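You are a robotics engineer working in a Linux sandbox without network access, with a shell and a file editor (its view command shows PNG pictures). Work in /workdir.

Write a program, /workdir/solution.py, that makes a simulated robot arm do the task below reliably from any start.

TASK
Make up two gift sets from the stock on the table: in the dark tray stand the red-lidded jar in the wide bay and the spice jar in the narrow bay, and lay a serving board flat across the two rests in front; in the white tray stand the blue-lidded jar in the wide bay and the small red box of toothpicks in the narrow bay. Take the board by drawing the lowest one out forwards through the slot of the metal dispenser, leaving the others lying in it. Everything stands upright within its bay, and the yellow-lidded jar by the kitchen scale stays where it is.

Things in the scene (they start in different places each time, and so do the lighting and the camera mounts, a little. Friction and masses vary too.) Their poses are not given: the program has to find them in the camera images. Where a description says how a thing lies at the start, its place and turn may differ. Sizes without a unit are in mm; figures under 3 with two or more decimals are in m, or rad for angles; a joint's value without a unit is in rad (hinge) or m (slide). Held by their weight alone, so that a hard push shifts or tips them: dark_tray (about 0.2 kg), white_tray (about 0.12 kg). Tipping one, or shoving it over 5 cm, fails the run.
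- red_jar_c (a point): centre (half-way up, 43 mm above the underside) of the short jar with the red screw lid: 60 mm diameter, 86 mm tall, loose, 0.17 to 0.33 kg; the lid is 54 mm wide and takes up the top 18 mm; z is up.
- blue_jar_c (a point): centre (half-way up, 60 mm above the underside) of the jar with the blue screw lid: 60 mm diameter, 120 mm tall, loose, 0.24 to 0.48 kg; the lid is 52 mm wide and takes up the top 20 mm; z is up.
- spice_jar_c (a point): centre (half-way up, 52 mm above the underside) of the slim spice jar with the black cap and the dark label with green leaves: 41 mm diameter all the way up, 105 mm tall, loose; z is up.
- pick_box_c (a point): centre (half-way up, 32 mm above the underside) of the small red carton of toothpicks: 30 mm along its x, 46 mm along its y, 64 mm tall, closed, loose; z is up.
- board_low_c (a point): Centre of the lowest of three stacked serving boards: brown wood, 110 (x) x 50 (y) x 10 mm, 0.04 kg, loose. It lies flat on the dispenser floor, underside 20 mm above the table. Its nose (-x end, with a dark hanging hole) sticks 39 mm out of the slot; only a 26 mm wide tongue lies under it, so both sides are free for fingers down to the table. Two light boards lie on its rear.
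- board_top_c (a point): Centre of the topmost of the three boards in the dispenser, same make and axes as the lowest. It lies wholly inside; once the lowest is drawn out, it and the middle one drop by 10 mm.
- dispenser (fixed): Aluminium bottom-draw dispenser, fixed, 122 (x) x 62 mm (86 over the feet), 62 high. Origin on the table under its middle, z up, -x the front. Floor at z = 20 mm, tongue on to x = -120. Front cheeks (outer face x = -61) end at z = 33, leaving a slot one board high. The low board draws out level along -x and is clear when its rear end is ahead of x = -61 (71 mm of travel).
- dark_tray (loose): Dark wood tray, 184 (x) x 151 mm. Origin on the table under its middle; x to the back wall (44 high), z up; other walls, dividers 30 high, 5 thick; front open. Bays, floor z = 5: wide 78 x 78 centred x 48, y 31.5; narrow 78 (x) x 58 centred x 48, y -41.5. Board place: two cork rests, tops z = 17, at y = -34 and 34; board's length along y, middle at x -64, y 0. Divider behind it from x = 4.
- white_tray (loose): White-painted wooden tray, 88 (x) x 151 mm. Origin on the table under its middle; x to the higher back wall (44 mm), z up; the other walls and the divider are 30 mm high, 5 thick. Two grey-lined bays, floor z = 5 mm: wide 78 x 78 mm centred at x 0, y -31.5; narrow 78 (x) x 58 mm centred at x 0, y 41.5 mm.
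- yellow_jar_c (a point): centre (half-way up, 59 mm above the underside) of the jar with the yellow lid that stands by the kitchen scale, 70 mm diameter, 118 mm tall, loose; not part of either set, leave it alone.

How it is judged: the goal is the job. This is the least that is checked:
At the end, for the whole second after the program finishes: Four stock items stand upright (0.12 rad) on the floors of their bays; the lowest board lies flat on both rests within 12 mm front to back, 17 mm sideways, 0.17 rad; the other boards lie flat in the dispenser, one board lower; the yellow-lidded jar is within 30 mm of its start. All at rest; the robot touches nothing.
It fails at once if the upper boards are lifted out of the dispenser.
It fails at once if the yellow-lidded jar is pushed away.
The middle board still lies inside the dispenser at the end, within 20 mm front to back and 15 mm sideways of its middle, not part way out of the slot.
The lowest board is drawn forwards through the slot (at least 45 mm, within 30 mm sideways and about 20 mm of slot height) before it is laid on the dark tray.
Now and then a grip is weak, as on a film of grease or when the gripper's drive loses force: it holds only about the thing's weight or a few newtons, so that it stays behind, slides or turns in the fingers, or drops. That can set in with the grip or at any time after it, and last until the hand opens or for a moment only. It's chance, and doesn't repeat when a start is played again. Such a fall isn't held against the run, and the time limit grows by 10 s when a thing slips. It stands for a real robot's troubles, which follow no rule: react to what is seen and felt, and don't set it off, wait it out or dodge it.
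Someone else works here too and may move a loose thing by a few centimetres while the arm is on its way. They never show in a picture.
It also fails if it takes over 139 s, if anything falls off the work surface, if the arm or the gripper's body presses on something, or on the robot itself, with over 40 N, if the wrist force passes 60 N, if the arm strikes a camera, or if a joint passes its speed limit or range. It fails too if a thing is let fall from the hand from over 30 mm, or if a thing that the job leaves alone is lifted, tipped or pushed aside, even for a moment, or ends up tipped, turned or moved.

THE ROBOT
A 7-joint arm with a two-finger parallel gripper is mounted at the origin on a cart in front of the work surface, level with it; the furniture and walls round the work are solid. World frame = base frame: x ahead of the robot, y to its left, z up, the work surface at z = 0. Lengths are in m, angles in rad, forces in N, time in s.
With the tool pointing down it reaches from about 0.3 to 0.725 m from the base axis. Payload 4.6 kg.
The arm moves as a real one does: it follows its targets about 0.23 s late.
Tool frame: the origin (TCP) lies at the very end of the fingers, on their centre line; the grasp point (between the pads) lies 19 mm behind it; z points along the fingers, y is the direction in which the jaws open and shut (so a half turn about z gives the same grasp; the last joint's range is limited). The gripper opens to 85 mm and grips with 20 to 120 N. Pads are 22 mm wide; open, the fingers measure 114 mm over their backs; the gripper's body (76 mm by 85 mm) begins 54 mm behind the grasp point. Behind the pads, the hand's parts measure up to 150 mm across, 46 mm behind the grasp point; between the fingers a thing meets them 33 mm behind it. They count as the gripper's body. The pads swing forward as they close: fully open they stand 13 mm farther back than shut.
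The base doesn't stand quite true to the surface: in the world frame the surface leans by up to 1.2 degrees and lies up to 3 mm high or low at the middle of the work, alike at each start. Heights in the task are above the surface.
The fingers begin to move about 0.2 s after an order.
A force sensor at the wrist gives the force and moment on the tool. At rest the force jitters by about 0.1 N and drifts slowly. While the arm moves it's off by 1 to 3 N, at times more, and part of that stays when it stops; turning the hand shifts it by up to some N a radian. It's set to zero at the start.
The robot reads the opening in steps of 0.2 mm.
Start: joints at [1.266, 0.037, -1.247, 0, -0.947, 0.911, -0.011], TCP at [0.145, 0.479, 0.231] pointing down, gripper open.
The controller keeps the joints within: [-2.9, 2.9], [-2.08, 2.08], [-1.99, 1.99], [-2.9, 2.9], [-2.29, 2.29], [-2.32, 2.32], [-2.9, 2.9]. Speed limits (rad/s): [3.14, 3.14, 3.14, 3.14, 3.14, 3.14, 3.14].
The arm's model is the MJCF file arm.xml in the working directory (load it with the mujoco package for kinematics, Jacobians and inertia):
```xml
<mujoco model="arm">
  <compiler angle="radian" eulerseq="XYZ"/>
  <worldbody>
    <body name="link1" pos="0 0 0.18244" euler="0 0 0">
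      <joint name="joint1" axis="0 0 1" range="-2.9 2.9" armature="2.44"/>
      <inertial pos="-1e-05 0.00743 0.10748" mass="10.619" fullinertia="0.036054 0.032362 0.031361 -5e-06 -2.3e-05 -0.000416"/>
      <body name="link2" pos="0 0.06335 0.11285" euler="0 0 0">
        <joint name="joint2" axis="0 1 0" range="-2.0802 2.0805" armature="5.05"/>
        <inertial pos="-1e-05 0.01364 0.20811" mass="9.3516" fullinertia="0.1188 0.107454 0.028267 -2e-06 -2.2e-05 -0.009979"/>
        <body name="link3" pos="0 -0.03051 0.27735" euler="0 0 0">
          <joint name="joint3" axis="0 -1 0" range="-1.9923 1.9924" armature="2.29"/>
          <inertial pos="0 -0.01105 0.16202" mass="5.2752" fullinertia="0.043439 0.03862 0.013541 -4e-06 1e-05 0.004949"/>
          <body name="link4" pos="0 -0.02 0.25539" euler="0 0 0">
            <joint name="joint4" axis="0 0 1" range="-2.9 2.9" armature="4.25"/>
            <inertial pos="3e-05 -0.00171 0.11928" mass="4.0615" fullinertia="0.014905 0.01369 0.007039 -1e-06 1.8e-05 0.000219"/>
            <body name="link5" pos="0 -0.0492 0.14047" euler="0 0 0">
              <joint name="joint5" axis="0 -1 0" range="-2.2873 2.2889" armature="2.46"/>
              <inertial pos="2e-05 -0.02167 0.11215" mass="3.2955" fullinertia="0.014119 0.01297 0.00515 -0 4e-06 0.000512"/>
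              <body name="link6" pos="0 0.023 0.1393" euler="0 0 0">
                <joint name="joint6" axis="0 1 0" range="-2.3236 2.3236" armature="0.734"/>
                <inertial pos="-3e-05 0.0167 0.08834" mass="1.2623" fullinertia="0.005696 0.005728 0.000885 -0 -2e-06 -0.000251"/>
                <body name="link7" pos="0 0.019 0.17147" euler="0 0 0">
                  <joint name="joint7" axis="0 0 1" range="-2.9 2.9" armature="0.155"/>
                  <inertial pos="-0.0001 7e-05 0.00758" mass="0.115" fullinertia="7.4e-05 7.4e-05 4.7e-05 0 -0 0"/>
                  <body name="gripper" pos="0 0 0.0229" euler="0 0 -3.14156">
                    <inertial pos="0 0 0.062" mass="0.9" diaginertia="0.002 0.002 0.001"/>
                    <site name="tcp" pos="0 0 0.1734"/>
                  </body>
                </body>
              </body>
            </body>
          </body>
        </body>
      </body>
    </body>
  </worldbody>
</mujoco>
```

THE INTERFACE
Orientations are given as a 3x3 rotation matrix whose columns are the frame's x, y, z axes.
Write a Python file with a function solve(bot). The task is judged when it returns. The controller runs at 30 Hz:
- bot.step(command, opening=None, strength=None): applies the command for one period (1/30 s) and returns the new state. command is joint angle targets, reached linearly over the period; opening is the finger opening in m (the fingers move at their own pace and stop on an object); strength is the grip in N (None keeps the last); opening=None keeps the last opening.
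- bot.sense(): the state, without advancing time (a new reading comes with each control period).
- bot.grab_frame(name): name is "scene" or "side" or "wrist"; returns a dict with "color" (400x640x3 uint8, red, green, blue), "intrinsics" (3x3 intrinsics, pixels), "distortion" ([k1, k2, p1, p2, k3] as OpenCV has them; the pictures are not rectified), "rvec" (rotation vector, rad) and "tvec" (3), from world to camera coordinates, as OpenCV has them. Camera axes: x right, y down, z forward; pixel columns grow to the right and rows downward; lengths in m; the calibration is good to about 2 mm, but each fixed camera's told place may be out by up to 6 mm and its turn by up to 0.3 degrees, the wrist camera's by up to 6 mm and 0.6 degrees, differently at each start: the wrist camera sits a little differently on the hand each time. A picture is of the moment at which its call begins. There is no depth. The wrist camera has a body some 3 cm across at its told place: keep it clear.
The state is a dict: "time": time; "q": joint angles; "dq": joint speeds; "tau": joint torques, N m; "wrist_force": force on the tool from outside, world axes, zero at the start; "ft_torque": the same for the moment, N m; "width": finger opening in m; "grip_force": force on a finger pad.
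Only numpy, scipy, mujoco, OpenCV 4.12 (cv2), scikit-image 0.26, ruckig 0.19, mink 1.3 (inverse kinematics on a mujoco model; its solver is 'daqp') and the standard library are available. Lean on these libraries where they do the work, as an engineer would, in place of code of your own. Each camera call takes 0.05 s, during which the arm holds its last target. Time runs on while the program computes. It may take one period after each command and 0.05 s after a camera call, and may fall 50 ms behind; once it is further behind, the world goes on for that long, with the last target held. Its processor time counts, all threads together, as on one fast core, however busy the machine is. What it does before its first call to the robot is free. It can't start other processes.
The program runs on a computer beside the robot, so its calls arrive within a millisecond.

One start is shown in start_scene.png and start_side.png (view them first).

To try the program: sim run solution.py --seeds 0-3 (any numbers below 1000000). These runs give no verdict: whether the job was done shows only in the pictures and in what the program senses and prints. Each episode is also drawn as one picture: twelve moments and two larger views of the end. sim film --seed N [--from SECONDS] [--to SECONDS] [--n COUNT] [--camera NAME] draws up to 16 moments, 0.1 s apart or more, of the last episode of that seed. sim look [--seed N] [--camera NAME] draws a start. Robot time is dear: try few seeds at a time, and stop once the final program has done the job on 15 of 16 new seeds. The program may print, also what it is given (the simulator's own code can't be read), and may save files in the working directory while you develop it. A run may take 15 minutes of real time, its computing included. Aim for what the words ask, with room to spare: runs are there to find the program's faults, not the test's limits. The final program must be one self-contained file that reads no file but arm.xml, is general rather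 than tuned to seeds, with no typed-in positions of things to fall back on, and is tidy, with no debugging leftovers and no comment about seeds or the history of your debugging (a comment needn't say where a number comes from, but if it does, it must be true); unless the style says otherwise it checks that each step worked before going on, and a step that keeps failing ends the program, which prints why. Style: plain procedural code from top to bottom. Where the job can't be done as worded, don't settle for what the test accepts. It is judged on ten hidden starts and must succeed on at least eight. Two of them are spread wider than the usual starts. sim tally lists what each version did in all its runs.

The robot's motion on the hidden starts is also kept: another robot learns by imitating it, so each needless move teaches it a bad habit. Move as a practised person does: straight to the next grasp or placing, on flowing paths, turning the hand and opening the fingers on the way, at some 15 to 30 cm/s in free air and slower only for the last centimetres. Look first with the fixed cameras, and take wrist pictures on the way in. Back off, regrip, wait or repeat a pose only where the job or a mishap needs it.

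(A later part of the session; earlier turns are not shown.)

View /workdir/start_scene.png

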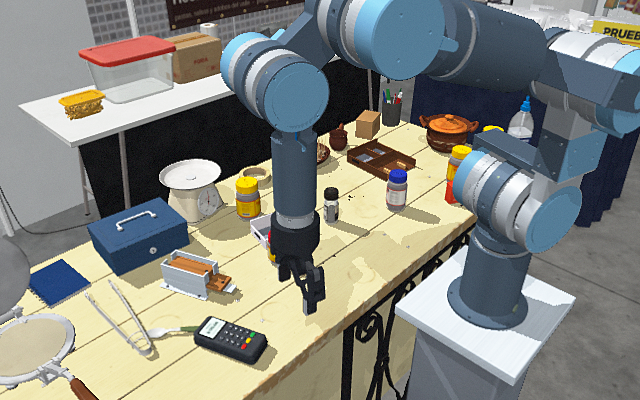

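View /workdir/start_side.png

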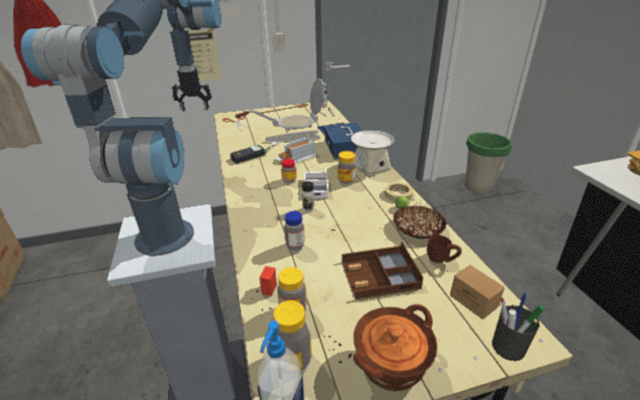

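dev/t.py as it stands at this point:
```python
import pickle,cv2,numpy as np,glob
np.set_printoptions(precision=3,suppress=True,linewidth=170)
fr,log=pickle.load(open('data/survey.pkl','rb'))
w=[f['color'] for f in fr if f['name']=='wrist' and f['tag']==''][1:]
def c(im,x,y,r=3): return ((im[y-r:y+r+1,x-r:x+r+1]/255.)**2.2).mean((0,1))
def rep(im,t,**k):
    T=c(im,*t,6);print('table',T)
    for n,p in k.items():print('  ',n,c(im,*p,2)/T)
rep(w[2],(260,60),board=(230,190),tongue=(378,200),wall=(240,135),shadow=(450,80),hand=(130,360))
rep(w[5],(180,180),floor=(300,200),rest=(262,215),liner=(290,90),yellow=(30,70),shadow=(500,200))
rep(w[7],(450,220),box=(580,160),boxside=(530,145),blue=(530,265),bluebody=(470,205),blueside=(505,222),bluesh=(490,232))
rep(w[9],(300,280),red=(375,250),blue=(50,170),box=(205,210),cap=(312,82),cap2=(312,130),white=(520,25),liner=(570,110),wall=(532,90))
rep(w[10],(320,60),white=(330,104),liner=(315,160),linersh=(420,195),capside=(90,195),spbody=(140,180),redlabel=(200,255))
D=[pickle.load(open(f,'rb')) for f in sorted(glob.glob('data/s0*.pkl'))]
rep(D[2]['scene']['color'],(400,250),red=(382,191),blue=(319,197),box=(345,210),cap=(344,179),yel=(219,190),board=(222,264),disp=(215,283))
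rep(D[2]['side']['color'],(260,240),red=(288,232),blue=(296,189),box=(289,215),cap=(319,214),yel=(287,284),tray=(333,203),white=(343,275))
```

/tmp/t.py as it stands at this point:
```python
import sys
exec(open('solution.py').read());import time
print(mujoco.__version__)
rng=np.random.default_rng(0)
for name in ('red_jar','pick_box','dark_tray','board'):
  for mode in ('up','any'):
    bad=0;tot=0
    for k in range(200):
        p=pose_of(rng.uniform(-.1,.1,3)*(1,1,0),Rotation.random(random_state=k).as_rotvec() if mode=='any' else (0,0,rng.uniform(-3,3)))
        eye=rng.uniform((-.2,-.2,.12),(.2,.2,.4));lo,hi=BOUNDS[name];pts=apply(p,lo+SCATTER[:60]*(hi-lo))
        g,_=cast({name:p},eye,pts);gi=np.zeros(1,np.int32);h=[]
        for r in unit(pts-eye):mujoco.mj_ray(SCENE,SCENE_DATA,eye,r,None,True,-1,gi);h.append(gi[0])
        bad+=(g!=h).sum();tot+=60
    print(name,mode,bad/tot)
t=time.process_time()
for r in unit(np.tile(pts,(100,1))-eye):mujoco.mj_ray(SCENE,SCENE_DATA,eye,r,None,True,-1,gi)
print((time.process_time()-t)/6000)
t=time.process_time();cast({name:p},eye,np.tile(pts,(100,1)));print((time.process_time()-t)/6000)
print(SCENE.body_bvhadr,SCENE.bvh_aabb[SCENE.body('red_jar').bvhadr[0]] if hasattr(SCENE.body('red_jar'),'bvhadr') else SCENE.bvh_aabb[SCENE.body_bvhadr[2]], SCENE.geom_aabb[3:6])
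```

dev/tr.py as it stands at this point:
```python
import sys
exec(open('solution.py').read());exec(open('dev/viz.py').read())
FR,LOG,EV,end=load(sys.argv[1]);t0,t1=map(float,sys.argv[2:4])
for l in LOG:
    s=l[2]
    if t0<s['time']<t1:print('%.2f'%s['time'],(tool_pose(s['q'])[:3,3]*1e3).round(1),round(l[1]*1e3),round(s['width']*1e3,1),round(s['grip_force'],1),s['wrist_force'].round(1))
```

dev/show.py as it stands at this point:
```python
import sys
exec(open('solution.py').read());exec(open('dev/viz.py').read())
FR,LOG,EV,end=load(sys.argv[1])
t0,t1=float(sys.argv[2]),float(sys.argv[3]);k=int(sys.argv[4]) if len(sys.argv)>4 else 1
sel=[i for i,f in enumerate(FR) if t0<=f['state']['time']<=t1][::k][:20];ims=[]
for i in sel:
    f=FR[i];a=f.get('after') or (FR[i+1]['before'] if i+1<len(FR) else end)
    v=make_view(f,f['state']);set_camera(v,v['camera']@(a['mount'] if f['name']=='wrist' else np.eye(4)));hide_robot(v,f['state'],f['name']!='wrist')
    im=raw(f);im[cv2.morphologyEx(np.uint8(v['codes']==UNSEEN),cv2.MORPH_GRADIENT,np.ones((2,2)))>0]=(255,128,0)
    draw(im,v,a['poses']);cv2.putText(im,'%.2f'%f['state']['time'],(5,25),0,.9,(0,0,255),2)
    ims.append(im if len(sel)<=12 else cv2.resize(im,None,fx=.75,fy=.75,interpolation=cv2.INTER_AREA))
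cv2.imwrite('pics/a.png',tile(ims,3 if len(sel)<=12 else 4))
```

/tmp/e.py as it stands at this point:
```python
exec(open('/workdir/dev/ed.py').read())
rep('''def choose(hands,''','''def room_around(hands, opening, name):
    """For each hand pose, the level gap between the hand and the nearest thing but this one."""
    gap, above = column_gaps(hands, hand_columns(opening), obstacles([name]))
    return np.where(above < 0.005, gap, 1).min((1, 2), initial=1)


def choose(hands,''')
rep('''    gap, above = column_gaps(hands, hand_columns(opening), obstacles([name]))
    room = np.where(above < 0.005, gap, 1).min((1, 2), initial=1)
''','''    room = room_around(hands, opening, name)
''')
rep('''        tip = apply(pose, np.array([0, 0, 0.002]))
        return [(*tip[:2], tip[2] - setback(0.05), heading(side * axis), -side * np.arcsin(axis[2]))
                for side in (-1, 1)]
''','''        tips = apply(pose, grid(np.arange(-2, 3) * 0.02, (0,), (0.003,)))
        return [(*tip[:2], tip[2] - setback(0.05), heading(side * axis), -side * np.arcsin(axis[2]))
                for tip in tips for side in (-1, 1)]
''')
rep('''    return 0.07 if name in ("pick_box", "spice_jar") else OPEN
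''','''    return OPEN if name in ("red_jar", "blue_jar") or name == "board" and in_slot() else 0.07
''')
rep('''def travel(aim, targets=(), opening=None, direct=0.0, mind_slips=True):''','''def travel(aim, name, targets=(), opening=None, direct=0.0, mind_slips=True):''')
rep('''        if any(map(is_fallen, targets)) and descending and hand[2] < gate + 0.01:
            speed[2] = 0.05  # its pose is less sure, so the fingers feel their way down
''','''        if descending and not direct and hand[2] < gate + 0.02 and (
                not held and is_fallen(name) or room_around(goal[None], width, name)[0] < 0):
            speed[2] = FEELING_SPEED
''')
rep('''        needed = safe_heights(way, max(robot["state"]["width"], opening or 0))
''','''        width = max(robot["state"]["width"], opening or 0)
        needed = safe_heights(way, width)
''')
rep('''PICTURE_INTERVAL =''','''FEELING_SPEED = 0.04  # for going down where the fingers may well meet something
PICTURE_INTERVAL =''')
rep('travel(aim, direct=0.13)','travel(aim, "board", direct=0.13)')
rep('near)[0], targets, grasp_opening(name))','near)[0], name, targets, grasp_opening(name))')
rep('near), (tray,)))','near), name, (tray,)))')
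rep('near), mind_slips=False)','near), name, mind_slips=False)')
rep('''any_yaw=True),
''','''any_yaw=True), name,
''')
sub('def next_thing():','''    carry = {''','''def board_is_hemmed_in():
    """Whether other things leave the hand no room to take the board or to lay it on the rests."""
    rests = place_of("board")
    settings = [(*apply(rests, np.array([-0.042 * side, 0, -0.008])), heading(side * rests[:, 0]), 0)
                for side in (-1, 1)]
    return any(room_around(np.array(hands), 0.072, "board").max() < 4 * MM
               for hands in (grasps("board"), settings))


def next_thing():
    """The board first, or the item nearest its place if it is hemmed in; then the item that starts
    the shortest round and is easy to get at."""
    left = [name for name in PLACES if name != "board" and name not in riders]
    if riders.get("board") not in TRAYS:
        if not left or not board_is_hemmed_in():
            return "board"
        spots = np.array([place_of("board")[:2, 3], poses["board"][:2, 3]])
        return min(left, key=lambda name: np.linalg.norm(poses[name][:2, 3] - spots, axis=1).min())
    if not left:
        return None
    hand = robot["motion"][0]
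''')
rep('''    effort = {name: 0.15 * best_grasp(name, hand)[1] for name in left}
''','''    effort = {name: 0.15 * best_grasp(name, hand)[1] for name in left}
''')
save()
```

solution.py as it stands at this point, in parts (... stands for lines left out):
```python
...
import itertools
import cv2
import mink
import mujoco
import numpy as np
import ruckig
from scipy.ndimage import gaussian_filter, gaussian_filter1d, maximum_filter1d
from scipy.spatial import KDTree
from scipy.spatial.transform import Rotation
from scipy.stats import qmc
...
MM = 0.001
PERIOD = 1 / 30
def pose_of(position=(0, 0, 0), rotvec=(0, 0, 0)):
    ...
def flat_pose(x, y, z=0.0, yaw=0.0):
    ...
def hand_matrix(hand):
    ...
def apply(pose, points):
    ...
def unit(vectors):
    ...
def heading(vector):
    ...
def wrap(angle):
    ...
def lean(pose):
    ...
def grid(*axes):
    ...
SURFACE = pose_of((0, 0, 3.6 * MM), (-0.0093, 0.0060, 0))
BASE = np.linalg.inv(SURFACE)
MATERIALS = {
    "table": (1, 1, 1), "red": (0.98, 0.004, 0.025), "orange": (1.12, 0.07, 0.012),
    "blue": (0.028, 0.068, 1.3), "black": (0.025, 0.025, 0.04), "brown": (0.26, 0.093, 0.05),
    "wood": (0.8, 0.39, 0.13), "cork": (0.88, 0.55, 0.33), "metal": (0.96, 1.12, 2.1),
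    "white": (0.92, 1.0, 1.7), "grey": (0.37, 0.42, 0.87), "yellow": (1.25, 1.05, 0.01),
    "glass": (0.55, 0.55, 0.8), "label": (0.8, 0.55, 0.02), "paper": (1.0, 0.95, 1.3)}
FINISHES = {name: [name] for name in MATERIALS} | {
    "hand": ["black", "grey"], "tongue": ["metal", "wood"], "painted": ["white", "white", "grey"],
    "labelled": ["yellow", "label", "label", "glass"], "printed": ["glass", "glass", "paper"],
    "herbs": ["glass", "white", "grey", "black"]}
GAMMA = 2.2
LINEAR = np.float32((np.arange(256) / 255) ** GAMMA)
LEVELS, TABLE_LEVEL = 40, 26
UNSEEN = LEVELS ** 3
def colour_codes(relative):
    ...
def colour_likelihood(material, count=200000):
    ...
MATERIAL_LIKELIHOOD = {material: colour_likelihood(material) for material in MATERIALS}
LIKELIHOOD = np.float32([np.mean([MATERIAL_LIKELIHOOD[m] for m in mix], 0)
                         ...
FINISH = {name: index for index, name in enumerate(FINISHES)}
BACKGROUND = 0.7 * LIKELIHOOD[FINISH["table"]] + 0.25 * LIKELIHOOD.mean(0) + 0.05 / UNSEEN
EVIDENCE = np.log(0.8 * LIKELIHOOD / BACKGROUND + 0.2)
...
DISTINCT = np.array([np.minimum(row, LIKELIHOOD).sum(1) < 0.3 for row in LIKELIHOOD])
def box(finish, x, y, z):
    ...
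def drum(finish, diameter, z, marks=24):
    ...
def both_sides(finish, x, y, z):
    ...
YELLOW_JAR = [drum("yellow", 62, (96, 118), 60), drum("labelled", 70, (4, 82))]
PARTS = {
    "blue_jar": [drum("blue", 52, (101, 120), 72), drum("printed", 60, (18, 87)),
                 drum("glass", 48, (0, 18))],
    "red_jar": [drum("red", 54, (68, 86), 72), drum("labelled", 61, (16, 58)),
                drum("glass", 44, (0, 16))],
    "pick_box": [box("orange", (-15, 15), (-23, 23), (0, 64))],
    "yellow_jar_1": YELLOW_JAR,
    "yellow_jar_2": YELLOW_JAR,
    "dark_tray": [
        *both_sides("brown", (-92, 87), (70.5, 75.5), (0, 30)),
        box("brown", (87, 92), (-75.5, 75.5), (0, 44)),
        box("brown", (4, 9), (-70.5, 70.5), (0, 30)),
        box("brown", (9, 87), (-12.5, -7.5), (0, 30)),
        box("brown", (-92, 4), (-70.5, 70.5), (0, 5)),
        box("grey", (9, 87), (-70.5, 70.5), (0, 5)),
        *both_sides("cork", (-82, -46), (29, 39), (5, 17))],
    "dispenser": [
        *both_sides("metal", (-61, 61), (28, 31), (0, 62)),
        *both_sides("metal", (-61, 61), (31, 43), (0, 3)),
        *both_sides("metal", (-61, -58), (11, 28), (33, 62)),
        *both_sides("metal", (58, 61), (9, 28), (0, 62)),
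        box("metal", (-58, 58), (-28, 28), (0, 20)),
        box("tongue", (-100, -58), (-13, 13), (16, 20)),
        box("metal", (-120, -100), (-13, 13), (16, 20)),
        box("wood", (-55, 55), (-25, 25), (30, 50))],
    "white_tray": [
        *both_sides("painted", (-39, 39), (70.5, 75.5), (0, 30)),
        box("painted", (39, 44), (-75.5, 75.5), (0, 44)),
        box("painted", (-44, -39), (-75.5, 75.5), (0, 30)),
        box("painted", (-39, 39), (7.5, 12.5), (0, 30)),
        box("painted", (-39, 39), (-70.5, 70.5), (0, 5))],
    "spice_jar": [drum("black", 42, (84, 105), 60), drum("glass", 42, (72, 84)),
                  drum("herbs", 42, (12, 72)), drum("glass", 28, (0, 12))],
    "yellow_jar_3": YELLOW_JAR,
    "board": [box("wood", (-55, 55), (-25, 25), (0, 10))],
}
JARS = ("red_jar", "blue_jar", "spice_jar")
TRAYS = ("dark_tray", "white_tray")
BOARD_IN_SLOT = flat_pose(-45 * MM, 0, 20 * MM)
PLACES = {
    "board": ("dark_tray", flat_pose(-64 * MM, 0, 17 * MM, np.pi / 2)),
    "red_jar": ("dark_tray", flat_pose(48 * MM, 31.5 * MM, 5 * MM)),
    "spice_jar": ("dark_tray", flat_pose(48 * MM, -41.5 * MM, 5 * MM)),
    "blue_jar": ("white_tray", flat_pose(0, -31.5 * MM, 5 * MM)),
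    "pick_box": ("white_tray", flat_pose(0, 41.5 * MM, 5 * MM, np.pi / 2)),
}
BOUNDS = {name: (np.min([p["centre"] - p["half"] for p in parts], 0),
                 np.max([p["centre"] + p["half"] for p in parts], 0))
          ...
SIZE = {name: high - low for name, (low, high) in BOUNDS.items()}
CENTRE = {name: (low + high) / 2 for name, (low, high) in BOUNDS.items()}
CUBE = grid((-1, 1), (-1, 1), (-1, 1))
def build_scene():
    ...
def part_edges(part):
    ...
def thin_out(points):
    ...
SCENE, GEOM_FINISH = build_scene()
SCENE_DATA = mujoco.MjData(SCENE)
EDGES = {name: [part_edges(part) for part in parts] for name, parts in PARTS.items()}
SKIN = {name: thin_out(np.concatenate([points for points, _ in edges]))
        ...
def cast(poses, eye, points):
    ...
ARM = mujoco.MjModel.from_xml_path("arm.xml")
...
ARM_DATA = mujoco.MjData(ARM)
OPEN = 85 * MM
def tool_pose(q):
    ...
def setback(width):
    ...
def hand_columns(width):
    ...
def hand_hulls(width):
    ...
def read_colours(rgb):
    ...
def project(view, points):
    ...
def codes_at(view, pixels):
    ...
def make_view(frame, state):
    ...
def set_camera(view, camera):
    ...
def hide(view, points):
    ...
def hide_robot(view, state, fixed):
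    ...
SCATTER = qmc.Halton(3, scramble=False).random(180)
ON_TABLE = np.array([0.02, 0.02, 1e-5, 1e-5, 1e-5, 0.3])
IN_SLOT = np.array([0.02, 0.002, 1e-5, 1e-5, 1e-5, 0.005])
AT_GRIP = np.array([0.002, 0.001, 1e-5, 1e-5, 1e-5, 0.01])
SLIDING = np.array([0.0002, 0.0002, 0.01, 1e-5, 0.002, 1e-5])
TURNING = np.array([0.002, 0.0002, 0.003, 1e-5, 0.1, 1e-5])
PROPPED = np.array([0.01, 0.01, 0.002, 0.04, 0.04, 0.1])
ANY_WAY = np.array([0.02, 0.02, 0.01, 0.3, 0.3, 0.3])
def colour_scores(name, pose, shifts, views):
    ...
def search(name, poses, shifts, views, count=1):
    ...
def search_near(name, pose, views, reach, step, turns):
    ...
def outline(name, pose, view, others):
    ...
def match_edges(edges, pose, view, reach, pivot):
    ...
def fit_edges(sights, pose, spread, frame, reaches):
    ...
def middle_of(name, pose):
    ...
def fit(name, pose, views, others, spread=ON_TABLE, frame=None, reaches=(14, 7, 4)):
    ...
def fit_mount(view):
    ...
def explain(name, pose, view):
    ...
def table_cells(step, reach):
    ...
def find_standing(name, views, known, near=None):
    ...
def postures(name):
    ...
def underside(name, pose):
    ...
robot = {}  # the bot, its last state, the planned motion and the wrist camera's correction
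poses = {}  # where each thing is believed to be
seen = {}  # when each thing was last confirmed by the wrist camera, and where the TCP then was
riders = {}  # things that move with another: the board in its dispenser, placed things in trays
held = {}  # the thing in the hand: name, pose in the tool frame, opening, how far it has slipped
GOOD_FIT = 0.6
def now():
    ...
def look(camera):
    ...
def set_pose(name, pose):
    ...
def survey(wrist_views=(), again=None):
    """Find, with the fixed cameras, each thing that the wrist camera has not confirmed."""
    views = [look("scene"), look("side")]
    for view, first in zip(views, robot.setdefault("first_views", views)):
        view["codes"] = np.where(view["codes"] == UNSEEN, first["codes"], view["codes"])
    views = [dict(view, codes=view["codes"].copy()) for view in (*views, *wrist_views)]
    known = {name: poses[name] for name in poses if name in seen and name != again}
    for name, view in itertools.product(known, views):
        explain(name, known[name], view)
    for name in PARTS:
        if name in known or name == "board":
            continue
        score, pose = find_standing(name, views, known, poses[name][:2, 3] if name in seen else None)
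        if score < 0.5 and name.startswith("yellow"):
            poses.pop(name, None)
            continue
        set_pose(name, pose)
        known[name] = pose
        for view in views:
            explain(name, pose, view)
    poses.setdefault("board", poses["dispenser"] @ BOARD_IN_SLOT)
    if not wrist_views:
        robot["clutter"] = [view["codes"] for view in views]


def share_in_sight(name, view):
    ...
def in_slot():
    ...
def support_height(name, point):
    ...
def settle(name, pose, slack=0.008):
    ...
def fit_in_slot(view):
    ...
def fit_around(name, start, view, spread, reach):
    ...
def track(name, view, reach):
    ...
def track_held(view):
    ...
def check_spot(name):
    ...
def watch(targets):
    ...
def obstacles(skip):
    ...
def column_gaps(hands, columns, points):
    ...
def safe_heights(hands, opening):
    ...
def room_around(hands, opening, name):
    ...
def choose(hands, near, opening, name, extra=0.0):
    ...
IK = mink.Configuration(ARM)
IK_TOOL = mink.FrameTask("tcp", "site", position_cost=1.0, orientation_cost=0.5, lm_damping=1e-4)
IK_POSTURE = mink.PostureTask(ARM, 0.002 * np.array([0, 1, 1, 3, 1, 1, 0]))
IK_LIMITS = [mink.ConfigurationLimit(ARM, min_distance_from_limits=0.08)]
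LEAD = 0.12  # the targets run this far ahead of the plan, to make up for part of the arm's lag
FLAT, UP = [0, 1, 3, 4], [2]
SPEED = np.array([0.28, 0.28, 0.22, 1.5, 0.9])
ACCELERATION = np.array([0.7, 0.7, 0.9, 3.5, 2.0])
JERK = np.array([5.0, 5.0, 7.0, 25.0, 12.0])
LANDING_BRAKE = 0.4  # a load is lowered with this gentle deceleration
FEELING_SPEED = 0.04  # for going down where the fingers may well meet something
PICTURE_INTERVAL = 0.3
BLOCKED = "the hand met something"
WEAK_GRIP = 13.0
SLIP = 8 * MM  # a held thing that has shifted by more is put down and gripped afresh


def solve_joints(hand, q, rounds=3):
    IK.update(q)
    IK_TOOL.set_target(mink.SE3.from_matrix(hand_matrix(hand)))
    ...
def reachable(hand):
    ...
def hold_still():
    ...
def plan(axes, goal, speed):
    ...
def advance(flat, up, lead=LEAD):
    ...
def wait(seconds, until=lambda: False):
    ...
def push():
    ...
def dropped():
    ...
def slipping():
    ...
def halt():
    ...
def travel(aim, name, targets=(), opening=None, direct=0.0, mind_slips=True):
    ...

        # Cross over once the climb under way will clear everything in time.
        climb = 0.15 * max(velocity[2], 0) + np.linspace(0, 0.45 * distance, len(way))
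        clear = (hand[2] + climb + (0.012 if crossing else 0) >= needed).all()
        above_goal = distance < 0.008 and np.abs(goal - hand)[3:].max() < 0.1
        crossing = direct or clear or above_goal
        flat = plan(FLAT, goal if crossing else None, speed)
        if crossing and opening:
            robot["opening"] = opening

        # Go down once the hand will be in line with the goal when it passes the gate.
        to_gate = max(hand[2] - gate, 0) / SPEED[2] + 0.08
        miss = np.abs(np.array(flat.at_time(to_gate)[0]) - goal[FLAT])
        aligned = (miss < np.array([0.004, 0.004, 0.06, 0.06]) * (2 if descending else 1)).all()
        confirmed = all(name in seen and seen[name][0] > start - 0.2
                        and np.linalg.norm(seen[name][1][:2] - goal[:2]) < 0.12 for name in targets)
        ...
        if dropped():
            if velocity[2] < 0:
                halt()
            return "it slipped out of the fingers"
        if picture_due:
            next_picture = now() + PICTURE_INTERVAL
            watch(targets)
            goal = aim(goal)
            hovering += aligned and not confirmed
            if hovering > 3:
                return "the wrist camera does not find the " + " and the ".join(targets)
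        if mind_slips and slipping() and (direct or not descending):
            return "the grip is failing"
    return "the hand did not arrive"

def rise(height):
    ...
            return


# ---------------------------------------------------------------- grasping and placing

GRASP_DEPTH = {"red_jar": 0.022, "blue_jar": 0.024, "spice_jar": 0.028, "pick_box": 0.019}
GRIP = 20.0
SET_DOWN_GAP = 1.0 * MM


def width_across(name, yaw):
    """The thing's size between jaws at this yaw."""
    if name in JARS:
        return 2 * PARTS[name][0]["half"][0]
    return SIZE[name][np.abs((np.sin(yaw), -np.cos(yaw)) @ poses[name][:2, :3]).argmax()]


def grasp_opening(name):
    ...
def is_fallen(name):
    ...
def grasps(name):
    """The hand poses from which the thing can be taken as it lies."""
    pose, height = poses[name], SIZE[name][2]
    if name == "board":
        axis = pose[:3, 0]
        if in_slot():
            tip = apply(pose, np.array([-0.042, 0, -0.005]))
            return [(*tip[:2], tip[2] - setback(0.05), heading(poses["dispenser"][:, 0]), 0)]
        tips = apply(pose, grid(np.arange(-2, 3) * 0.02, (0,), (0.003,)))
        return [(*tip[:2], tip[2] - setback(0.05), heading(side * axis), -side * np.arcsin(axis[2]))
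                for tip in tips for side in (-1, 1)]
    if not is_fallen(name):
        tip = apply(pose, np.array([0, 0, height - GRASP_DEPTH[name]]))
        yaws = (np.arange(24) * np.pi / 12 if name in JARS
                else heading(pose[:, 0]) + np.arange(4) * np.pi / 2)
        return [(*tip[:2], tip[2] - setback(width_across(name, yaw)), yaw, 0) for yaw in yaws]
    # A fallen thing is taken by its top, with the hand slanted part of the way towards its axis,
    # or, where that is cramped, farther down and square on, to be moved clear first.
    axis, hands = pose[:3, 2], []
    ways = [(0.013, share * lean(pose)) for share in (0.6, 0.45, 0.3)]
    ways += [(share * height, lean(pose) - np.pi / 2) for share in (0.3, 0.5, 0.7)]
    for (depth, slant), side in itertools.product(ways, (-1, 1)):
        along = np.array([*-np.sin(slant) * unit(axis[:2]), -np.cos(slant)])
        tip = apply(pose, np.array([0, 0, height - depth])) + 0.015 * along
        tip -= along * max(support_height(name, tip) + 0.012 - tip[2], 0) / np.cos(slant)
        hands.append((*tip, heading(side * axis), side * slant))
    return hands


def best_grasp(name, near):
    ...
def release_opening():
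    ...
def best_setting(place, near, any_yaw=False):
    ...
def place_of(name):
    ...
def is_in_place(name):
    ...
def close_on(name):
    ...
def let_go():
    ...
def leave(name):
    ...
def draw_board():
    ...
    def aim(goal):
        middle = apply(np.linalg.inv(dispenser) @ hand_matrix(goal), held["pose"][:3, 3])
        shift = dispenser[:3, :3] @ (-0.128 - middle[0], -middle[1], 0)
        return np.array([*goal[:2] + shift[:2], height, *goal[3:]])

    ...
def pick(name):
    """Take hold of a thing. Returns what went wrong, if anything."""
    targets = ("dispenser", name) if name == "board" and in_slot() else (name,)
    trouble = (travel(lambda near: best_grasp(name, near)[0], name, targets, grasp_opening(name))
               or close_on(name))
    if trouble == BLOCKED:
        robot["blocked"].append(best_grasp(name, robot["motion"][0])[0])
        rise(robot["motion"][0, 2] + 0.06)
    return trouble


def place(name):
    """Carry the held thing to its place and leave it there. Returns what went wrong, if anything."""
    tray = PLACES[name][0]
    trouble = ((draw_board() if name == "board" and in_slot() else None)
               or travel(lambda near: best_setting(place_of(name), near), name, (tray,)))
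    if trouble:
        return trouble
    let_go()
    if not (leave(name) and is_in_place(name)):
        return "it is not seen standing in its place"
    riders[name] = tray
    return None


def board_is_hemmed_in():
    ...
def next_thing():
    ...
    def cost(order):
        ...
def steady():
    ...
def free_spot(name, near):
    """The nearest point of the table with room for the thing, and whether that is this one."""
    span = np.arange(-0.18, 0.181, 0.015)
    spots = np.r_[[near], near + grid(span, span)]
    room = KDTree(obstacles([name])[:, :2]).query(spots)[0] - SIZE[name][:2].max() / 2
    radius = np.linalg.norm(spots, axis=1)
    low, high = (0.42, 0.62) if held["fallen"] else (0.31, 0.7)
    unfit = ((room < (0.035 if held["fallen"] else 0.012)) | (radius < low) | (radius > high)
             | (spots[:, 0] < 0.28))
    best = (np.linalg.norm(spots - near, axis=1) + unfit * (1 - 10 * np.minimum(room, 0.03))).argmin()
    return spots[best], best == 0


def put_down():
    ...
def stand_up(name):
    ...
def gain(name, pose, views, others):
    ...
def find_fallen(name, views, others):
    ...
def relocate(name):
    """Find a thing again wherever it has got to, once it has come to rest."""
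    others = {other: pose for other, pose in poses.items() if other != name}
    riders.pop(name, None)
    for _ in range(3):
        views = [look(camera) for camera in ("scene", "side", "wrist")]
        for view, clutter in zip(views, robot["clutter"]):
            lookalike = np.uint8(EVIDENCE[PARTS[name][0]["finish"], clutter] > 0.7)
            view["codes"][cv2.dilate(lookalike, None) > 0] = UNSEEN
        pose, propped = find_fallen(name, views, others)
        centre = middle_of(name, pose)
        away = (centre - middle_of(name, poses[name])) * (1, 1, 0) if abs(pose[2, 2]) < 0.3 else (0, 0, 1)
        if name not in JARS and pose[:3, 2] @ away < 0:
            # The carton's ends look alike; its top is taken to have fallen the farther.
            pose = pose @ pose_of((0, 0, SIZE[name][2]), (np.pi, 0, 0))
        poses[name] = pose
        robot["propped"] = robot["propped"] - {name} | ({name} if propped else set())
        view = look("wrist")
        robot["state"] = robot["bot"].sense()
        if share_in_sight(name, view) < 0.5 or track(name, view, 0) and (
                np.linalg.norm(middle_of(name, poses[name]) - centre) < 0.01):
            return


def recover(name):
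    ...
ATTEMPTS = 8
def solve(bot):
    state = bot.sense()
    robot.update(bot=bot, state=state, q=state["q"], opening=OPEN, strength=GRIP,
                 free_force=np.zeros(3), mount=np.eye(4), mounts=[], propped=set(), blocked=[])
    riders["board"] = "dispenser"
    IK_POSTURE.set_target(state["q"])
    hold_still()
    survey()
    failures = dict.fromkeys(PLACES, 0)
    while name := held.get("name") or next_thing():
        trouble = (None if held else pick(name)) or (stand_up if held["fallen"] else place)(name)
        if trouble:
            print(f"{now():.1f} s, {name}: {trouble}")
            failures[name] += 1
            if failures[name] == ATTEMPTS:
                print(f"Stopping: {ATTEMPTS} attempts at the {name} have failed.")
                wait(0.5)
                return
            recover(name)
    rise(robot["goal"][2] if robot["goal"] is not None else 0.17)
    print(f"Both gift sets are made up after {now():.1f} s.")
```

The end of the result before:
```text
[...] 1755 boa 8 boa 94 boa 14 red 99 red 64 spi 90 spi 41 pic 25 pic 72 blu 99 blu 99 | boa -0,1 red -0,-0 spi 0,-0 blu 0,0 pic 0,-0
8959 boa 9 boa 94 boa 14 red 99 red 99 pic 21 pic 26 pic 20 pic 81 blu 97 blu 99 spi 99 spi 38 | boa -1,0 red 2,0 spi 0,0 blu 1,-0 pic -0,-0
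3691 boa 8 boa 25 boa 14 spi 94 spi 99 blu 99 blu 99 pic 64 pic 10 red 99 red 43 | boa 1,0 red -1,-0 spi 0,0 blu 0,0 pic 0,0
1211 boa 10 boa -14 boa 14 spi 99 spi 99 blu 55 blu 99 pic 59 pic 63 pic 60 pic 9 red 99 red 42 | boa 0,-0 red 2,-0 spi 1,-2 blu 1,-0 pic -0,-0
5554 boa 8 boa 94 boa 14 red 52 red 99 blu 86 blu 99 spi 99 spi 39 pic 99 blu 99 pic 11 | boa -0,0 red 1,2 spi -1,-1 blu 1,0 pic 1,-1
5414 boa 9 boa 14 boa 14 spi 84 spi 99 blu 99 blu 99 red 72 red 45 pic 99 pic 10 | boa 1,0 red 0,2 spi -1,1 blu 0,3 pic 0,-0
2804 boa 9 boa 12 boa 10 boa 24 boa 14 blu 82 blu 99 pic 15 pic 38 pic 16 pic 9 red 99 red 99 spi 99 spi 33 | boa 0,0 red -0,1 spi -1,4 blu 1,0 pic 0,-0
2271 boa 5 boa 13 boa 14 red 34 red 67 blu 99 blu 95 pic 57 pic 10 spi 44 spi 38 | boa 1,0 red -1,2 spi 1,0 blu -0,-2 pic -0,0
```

```bash
cd /workdir && cat > /tmp/t.py <<'E'
import sys
exec(open('solution.py').read());exec(open('dev/viz.py').read())
ims=[]
for key in '1211 9733 5414 2804 2271 3691 2181 5482'.split():
    FR,LOG,EV,end=load(key);f=FR[3] if FR[3]['name']=='scene' else FR[0]
    v=make_view(FR[0],FR[0]['state']);xs=np.arange(.2,.9,.002);ys=np.arange(.6,-.6,-.002)
    P=np.stack(np.broadcast_arrays(xs[::-1,None],ys[None],0.01),-1)
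    v=make_view(FR[1],FR[1]['state']);v=make_view(FR[0],FR[0]['state']);im=cv2.remap(raw(FR[0]),np.float32(project(v,P)),None,cv2.INTER_LINEAR)
    px=lambda p:(int((.6-p[1])/.002),int((.9-p[0])/.002))
    for l in LOG:
        p=tool_pose(l[2]['q'])[:3,3];cv2.circle(im,px(p),1,(0,0,255) if p[2]<.035 else (255,0,0),-1)
    first=[f for f in FR if f['state']['time']>2.9][0]['before']['poses']
    for n,p in first.items():
        for q in apply(p,SKIN[n]):cv2.circle(im,px(q),0,(0,200,0),-1)
    print(key,xyy(end['poses']['dispenser']),{n:xyy(p)[:2] for n,p in first.items() if 'jar' in n or 'box' in n})
    ims.append(im)
cv2.imwrite('pics/a.png',tile(ims,3))
E
python /tmp/t.py
```

View /workdir/pics/a.png

```text
1211 [500.5 375.2  -0.   25.9] {'blue_jar': array([ 320., -324.]), 'red_jar': array([396.2, 237.4]), 'pick_box': array([524.,  48.]), 'yellow_jar_1': array([660., 236.]), 'yellow_jar_2': array([ 336., -384.]), 'spice_jar': array([ 420., -192.])}
9733 [502.6 282.4  -0.   34.9] {'blue_jar': array([532., -28.]), 'red_jar': array([474.8, 140.9]), 'pick_box': array([ 388., -244.]), 'yellow_jar_1': array([656., 244.]), 'yellow_jar_2': array([ 336., -416.]), 'spice_jar': array([432., -28.])}
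5414 [547.8 335.3   0.   29.2] {'blue_jar': array([464., -28.]), 'red_jar': array([ 444., -292.]), 'pick_box': array([422.4, 154.4]), 'yellow_jar_1': array([644., 240.]), 'yellow_jar_2': array([ 336., -408.]), 'spice_jar': array([ 524., -184.])}
2804 [621.3 232.9   0.   28.9] {'blue_jar': array([ 472., -124.]), 'red_jar': array([452.8,  49.4]), 'pick_box': array([556., -88.]), 'yellow_jar_1': array([672., 124.]), 'yellow_jar_2': array([ 340., -412.]), 'spice_jar': array([ 368., -220.])}
2271 [583.3 314.4  -0.   19.6] {'blue_jar': array([448.,   4.]), 'red_jar': array([520., -84.]), 'pick_box': array([ 468., -232.]), 'yellow_jar_1': array([736.,  80.]), 'yellow_jar_2': array([ 340., -396.]), 'spice_jar': array([ 380., -336.])}
3691 [585.3 418.9   0.   21.2] {'blue_jar': array([480., 240.]), 'red_jar': array([ 424., -108.]), 'pick_box': array([ 388., -276.]), 'yellow_jar_1': array([676., 224.]), 'yellow_jar_2': array([ 340., -416.]), 'spice_jar': array([480.,  88.])}
2181 [538.7 462.9   0.   32.5] {'blue_jar': array([ 528., -132.]), 'red_jar': array([ 436., -164.]), 'pick_box': array([495.7, 206.7]), 'yellow_jar_1': array([664., 228.]), 'yellow_jar_2': array([ 336., -384.]), 'spice_jar': array([416., -28.])}
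5482 [471.9 428.3   0.   34.6] {'blue_jar': array([ 412., -296.]), 'red_jar': array([ 440., -164.]), 'pick_box': array([520., 176.]), 'yellow_jar_1': array([624., 280.]), 'yellow_jar_2': array([ 336., -408.]), 'spice_jar': array([452.,  96.])}
```

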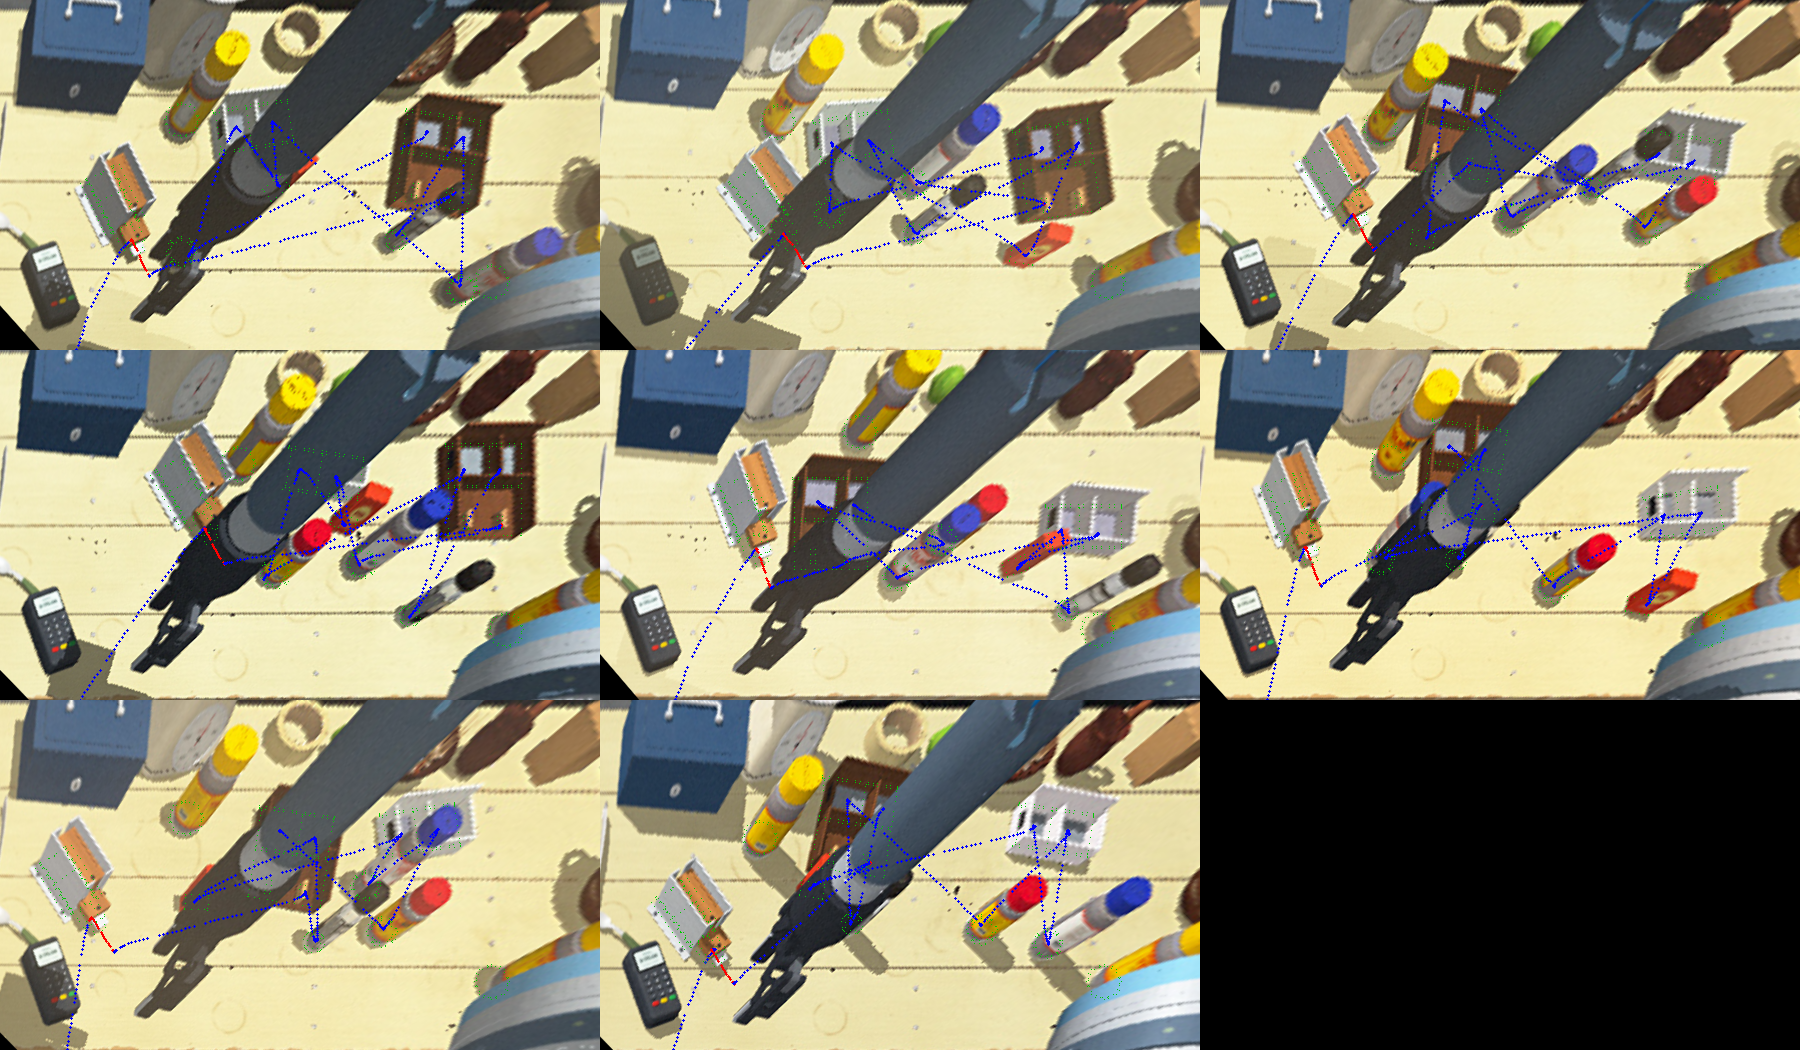

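```bash
cd /workdir && cat > /tmp/e.py <<'E'
exec(open('/workdir/dev/ed.py').read())
rep('''def room_around(hands, opening, name):
    """For each hand pose, the level gap between the hand and the nearest thing but this one."""
    gap, above = column_gaps(hands, hand_columns(opening), obstacles([name]))''','''def room_around(hands, opening, skip):
    """For each hand pose, the level gap between the hand and the nearest thing not skipped."""
    gap, above = column_gaps(np.array(hands), hand_columns(opening), obstacles(skip))''')
rep('room_around(hands, opening, name)','room_around(hands, opening, [name])')
rep('room_around(goal[None], width, name)[0] < 0','room_around([goal], opening or width, [name])[0] < 0')
rep('''    return OPEN if name in ("red_jar", "blue_jar") or name == "board" and in_slot() else 0.07
''','''    return OPEN if name in ("red_jar", "blue_jar") else 0.07
''')
rep('''        if crossing and opening:
            robot["opening"] = opening
''','''        if opening and crossing and (descending or len(robot["mounts"]) >= 3):
            robot["opening"] = opening
''')
sub('def board_is_hemmed_in():','''    hand = robot["motion"][0]
    carry''','''def room_for_board(items):
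    """The least room that these items leave the hand to take the board, draw it and lay it."""
    skip = [name for name in poses if name not in items]
    rests, taking = place_of("board"), grasps("board")
    laying = [(*apply(rests, np.array([-NOSE * side, 0, -0.008])), heading(side * rests[:, 0]), 0)
              for side in (-1, 1)]
    choices = [taking, laying]
    if in_slot():
        drawn = apply(poses["dispenser"], np.array([DRAWN - NOSE, 0, 0]))
        choices += [[hand] for hand in np.linspace(taking[0], (*drawn[:2], *taking[0][2:]), 4)]
    return min(room_around(hands, grasp_opening("board"), skip).max() for hands in choices)


def next_thing():
    """The board first, unless an item is in its way; then the item that starts the shortest round
    and is easy to get at."""
    left = [name for name in PLACES if name != "board" and name not in riders]
    if riders.get("board") not in TRAYS:
        if left and room_for_board(left) < 4 * MM:
            return min(left, key=lambda name: room_for_board([name]))
        return "board"
    if not left:
        return None
''')
rep('np.array([-0.042, 0, -0.005])','np.array([-NOSE, 0, -0.005])')
rep('(-0.128 - middle[0]','(DRAWN - middle[0]')
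rep('''SET_DOWN_GAP = 1.0 * MM
''','''SET_DOWN_GAP = 1.0 * MM
NOSE = 42 * MM  # the board is gripped this far ahead of its middle
DRAWN = -128 * MM  # where its middle is in the dispenser's frame once it is clear of the slot
''')
rep('direct=0.0, mind_slips=True):','direct=0.0, mind_slips=True,\n           wanted=lambda: True):')
rep('''            goal = aim(goal)
            hovering''','''            if not wanted():
                return NOT_YET
            goal = aim(goal)
            hovering''')
rep('''WEAK_GRIP = 13''','''NOT_YET = "something else has to be moved first"
WEAK_GRIP = 13''')
rep('''    trouble = (travel(lambda near: best_grasp(name, near)[0], name, targets, grasp_opening(name))
               or close_on(name))
''','''    trouble = (travel(lambda near: best_grasp(name, near)[0], name, targets, grasp_opening(name),
                      wanted=lambda: name != "board" or next_thing() == name)
               or close_on(name))
''')
rep('''        if trouble:
            print(f"{now''','''        if trouble and trouble != NOT_YET:
            print(f"{now''')
rep('robot["clutter"] = [view["codes"] for view in views]','robot["clutter"] = views')
rep('EVIDENCE[PARTS[name][0]["finish"], clutter] > 0.7','EVIDENCE[PARTS[name][0]["finish"], clutter["codes"]] > 0.7')
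rep('''             | (spots[:, 0] < 0.28))
''','''             | (spots[:, 0] < 0.28) | cluttered)
''')
rep('''    low, high = (0.42''','''    patches = np.c_[spots, np.zeros(len(spots))][:, None] + grid(*[(-0.04, 0, 0.04)] * 2, (0,))
    cluttered = np.all([EVIDENCE[FINISH["table"], codes_at(view, project(view, patches))].mean(1) < -0.3
                        for view in robot["clutter"]], 0)
    low, high = (0.42''')
save()
E
python /tmp/e.py; sed -i "s/,n)\[0\])/,[n])[0])/" dev/room.py; sim run dev/rec.py --seeds 7,14; sim run dev/sab.py --seeds 12;  cp data/run_0191.pkl data/run_sabE.pkl
```

```text
seed 7: ran (30.79 s, 0.56 s of it while the program computed)
  peaks (forces smoothed over 0.04 s; joint_speed as a share of its limit): {'wrist_N': 19.38, 'joint_speed': 0.44}
  printed:
    26.3 s, pick_box: the grip is failing
    Both gift sets are made up after 29.4 s.
    key 1211
seed 14: ran (34.46 s, 0.61 s of it while the program computed)
  peaks (forces smoothed over 0.04 s; joint_speed as a share of its limit): {'wrist_N': 19.84, 'joint_speed': 0.36}
  printed:
    4.3 s, red_jar: the grip is failing
    Both gift sets are made up after 33.1 s.
    key 9733
seed 7 drawn, picture: /workdir/pics/film_60_7.png
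seed 14 drawn, picture: /workdir/pics/film_60_14.png
2 run
seed 12: stopped at 87.08 s: the force at the wrist passed 60 N (87.08 s, 3.46 s of it while the program computed)
  peaks (forces smoothed over 0.04 s; joint_speed as a share of its limit): {'wrist_N': 63.39, 'joint_speed': 0.89}
  printed:
    toppled spice_jar [ 0.573 -0.248] 8.3
    8.3 s, spice_jar: sabotage
    toppled board [ 0.491 -0.202] 17.2
    17.2 s, board: sabotage
    20.3 s, board: the hand met something
    23.6 s, board: the hand met something
    26.9 s, board: the hand met something
    32.9 s, board: it is not seen standing in its place
    toppled blue_jar [0.535 0.037] 39.1
    39.1 s, blue_jar: sabotage
    toppled red_jar [ 0.601 -0.181] 46.2
    46.2 s, red_jar: sabotage
    toppled pick_box [0.548 0.112] 54.1
    54.1 s, pick_box: sabotage
    75.8 s, red_jar: it has not stayed as it was put
    79.7 s, red_jar: the hand met something
    81.1 s, red_jar: the hand met something
    82.5 s, red_jar: the hand met something
    84.0 s, red_jar: the hand met something
    85.5 s, red_jar: the hand met something
    key 0191
seed 12 drawn, picture: /workdir/pics/film_61_12.png
1 run
```

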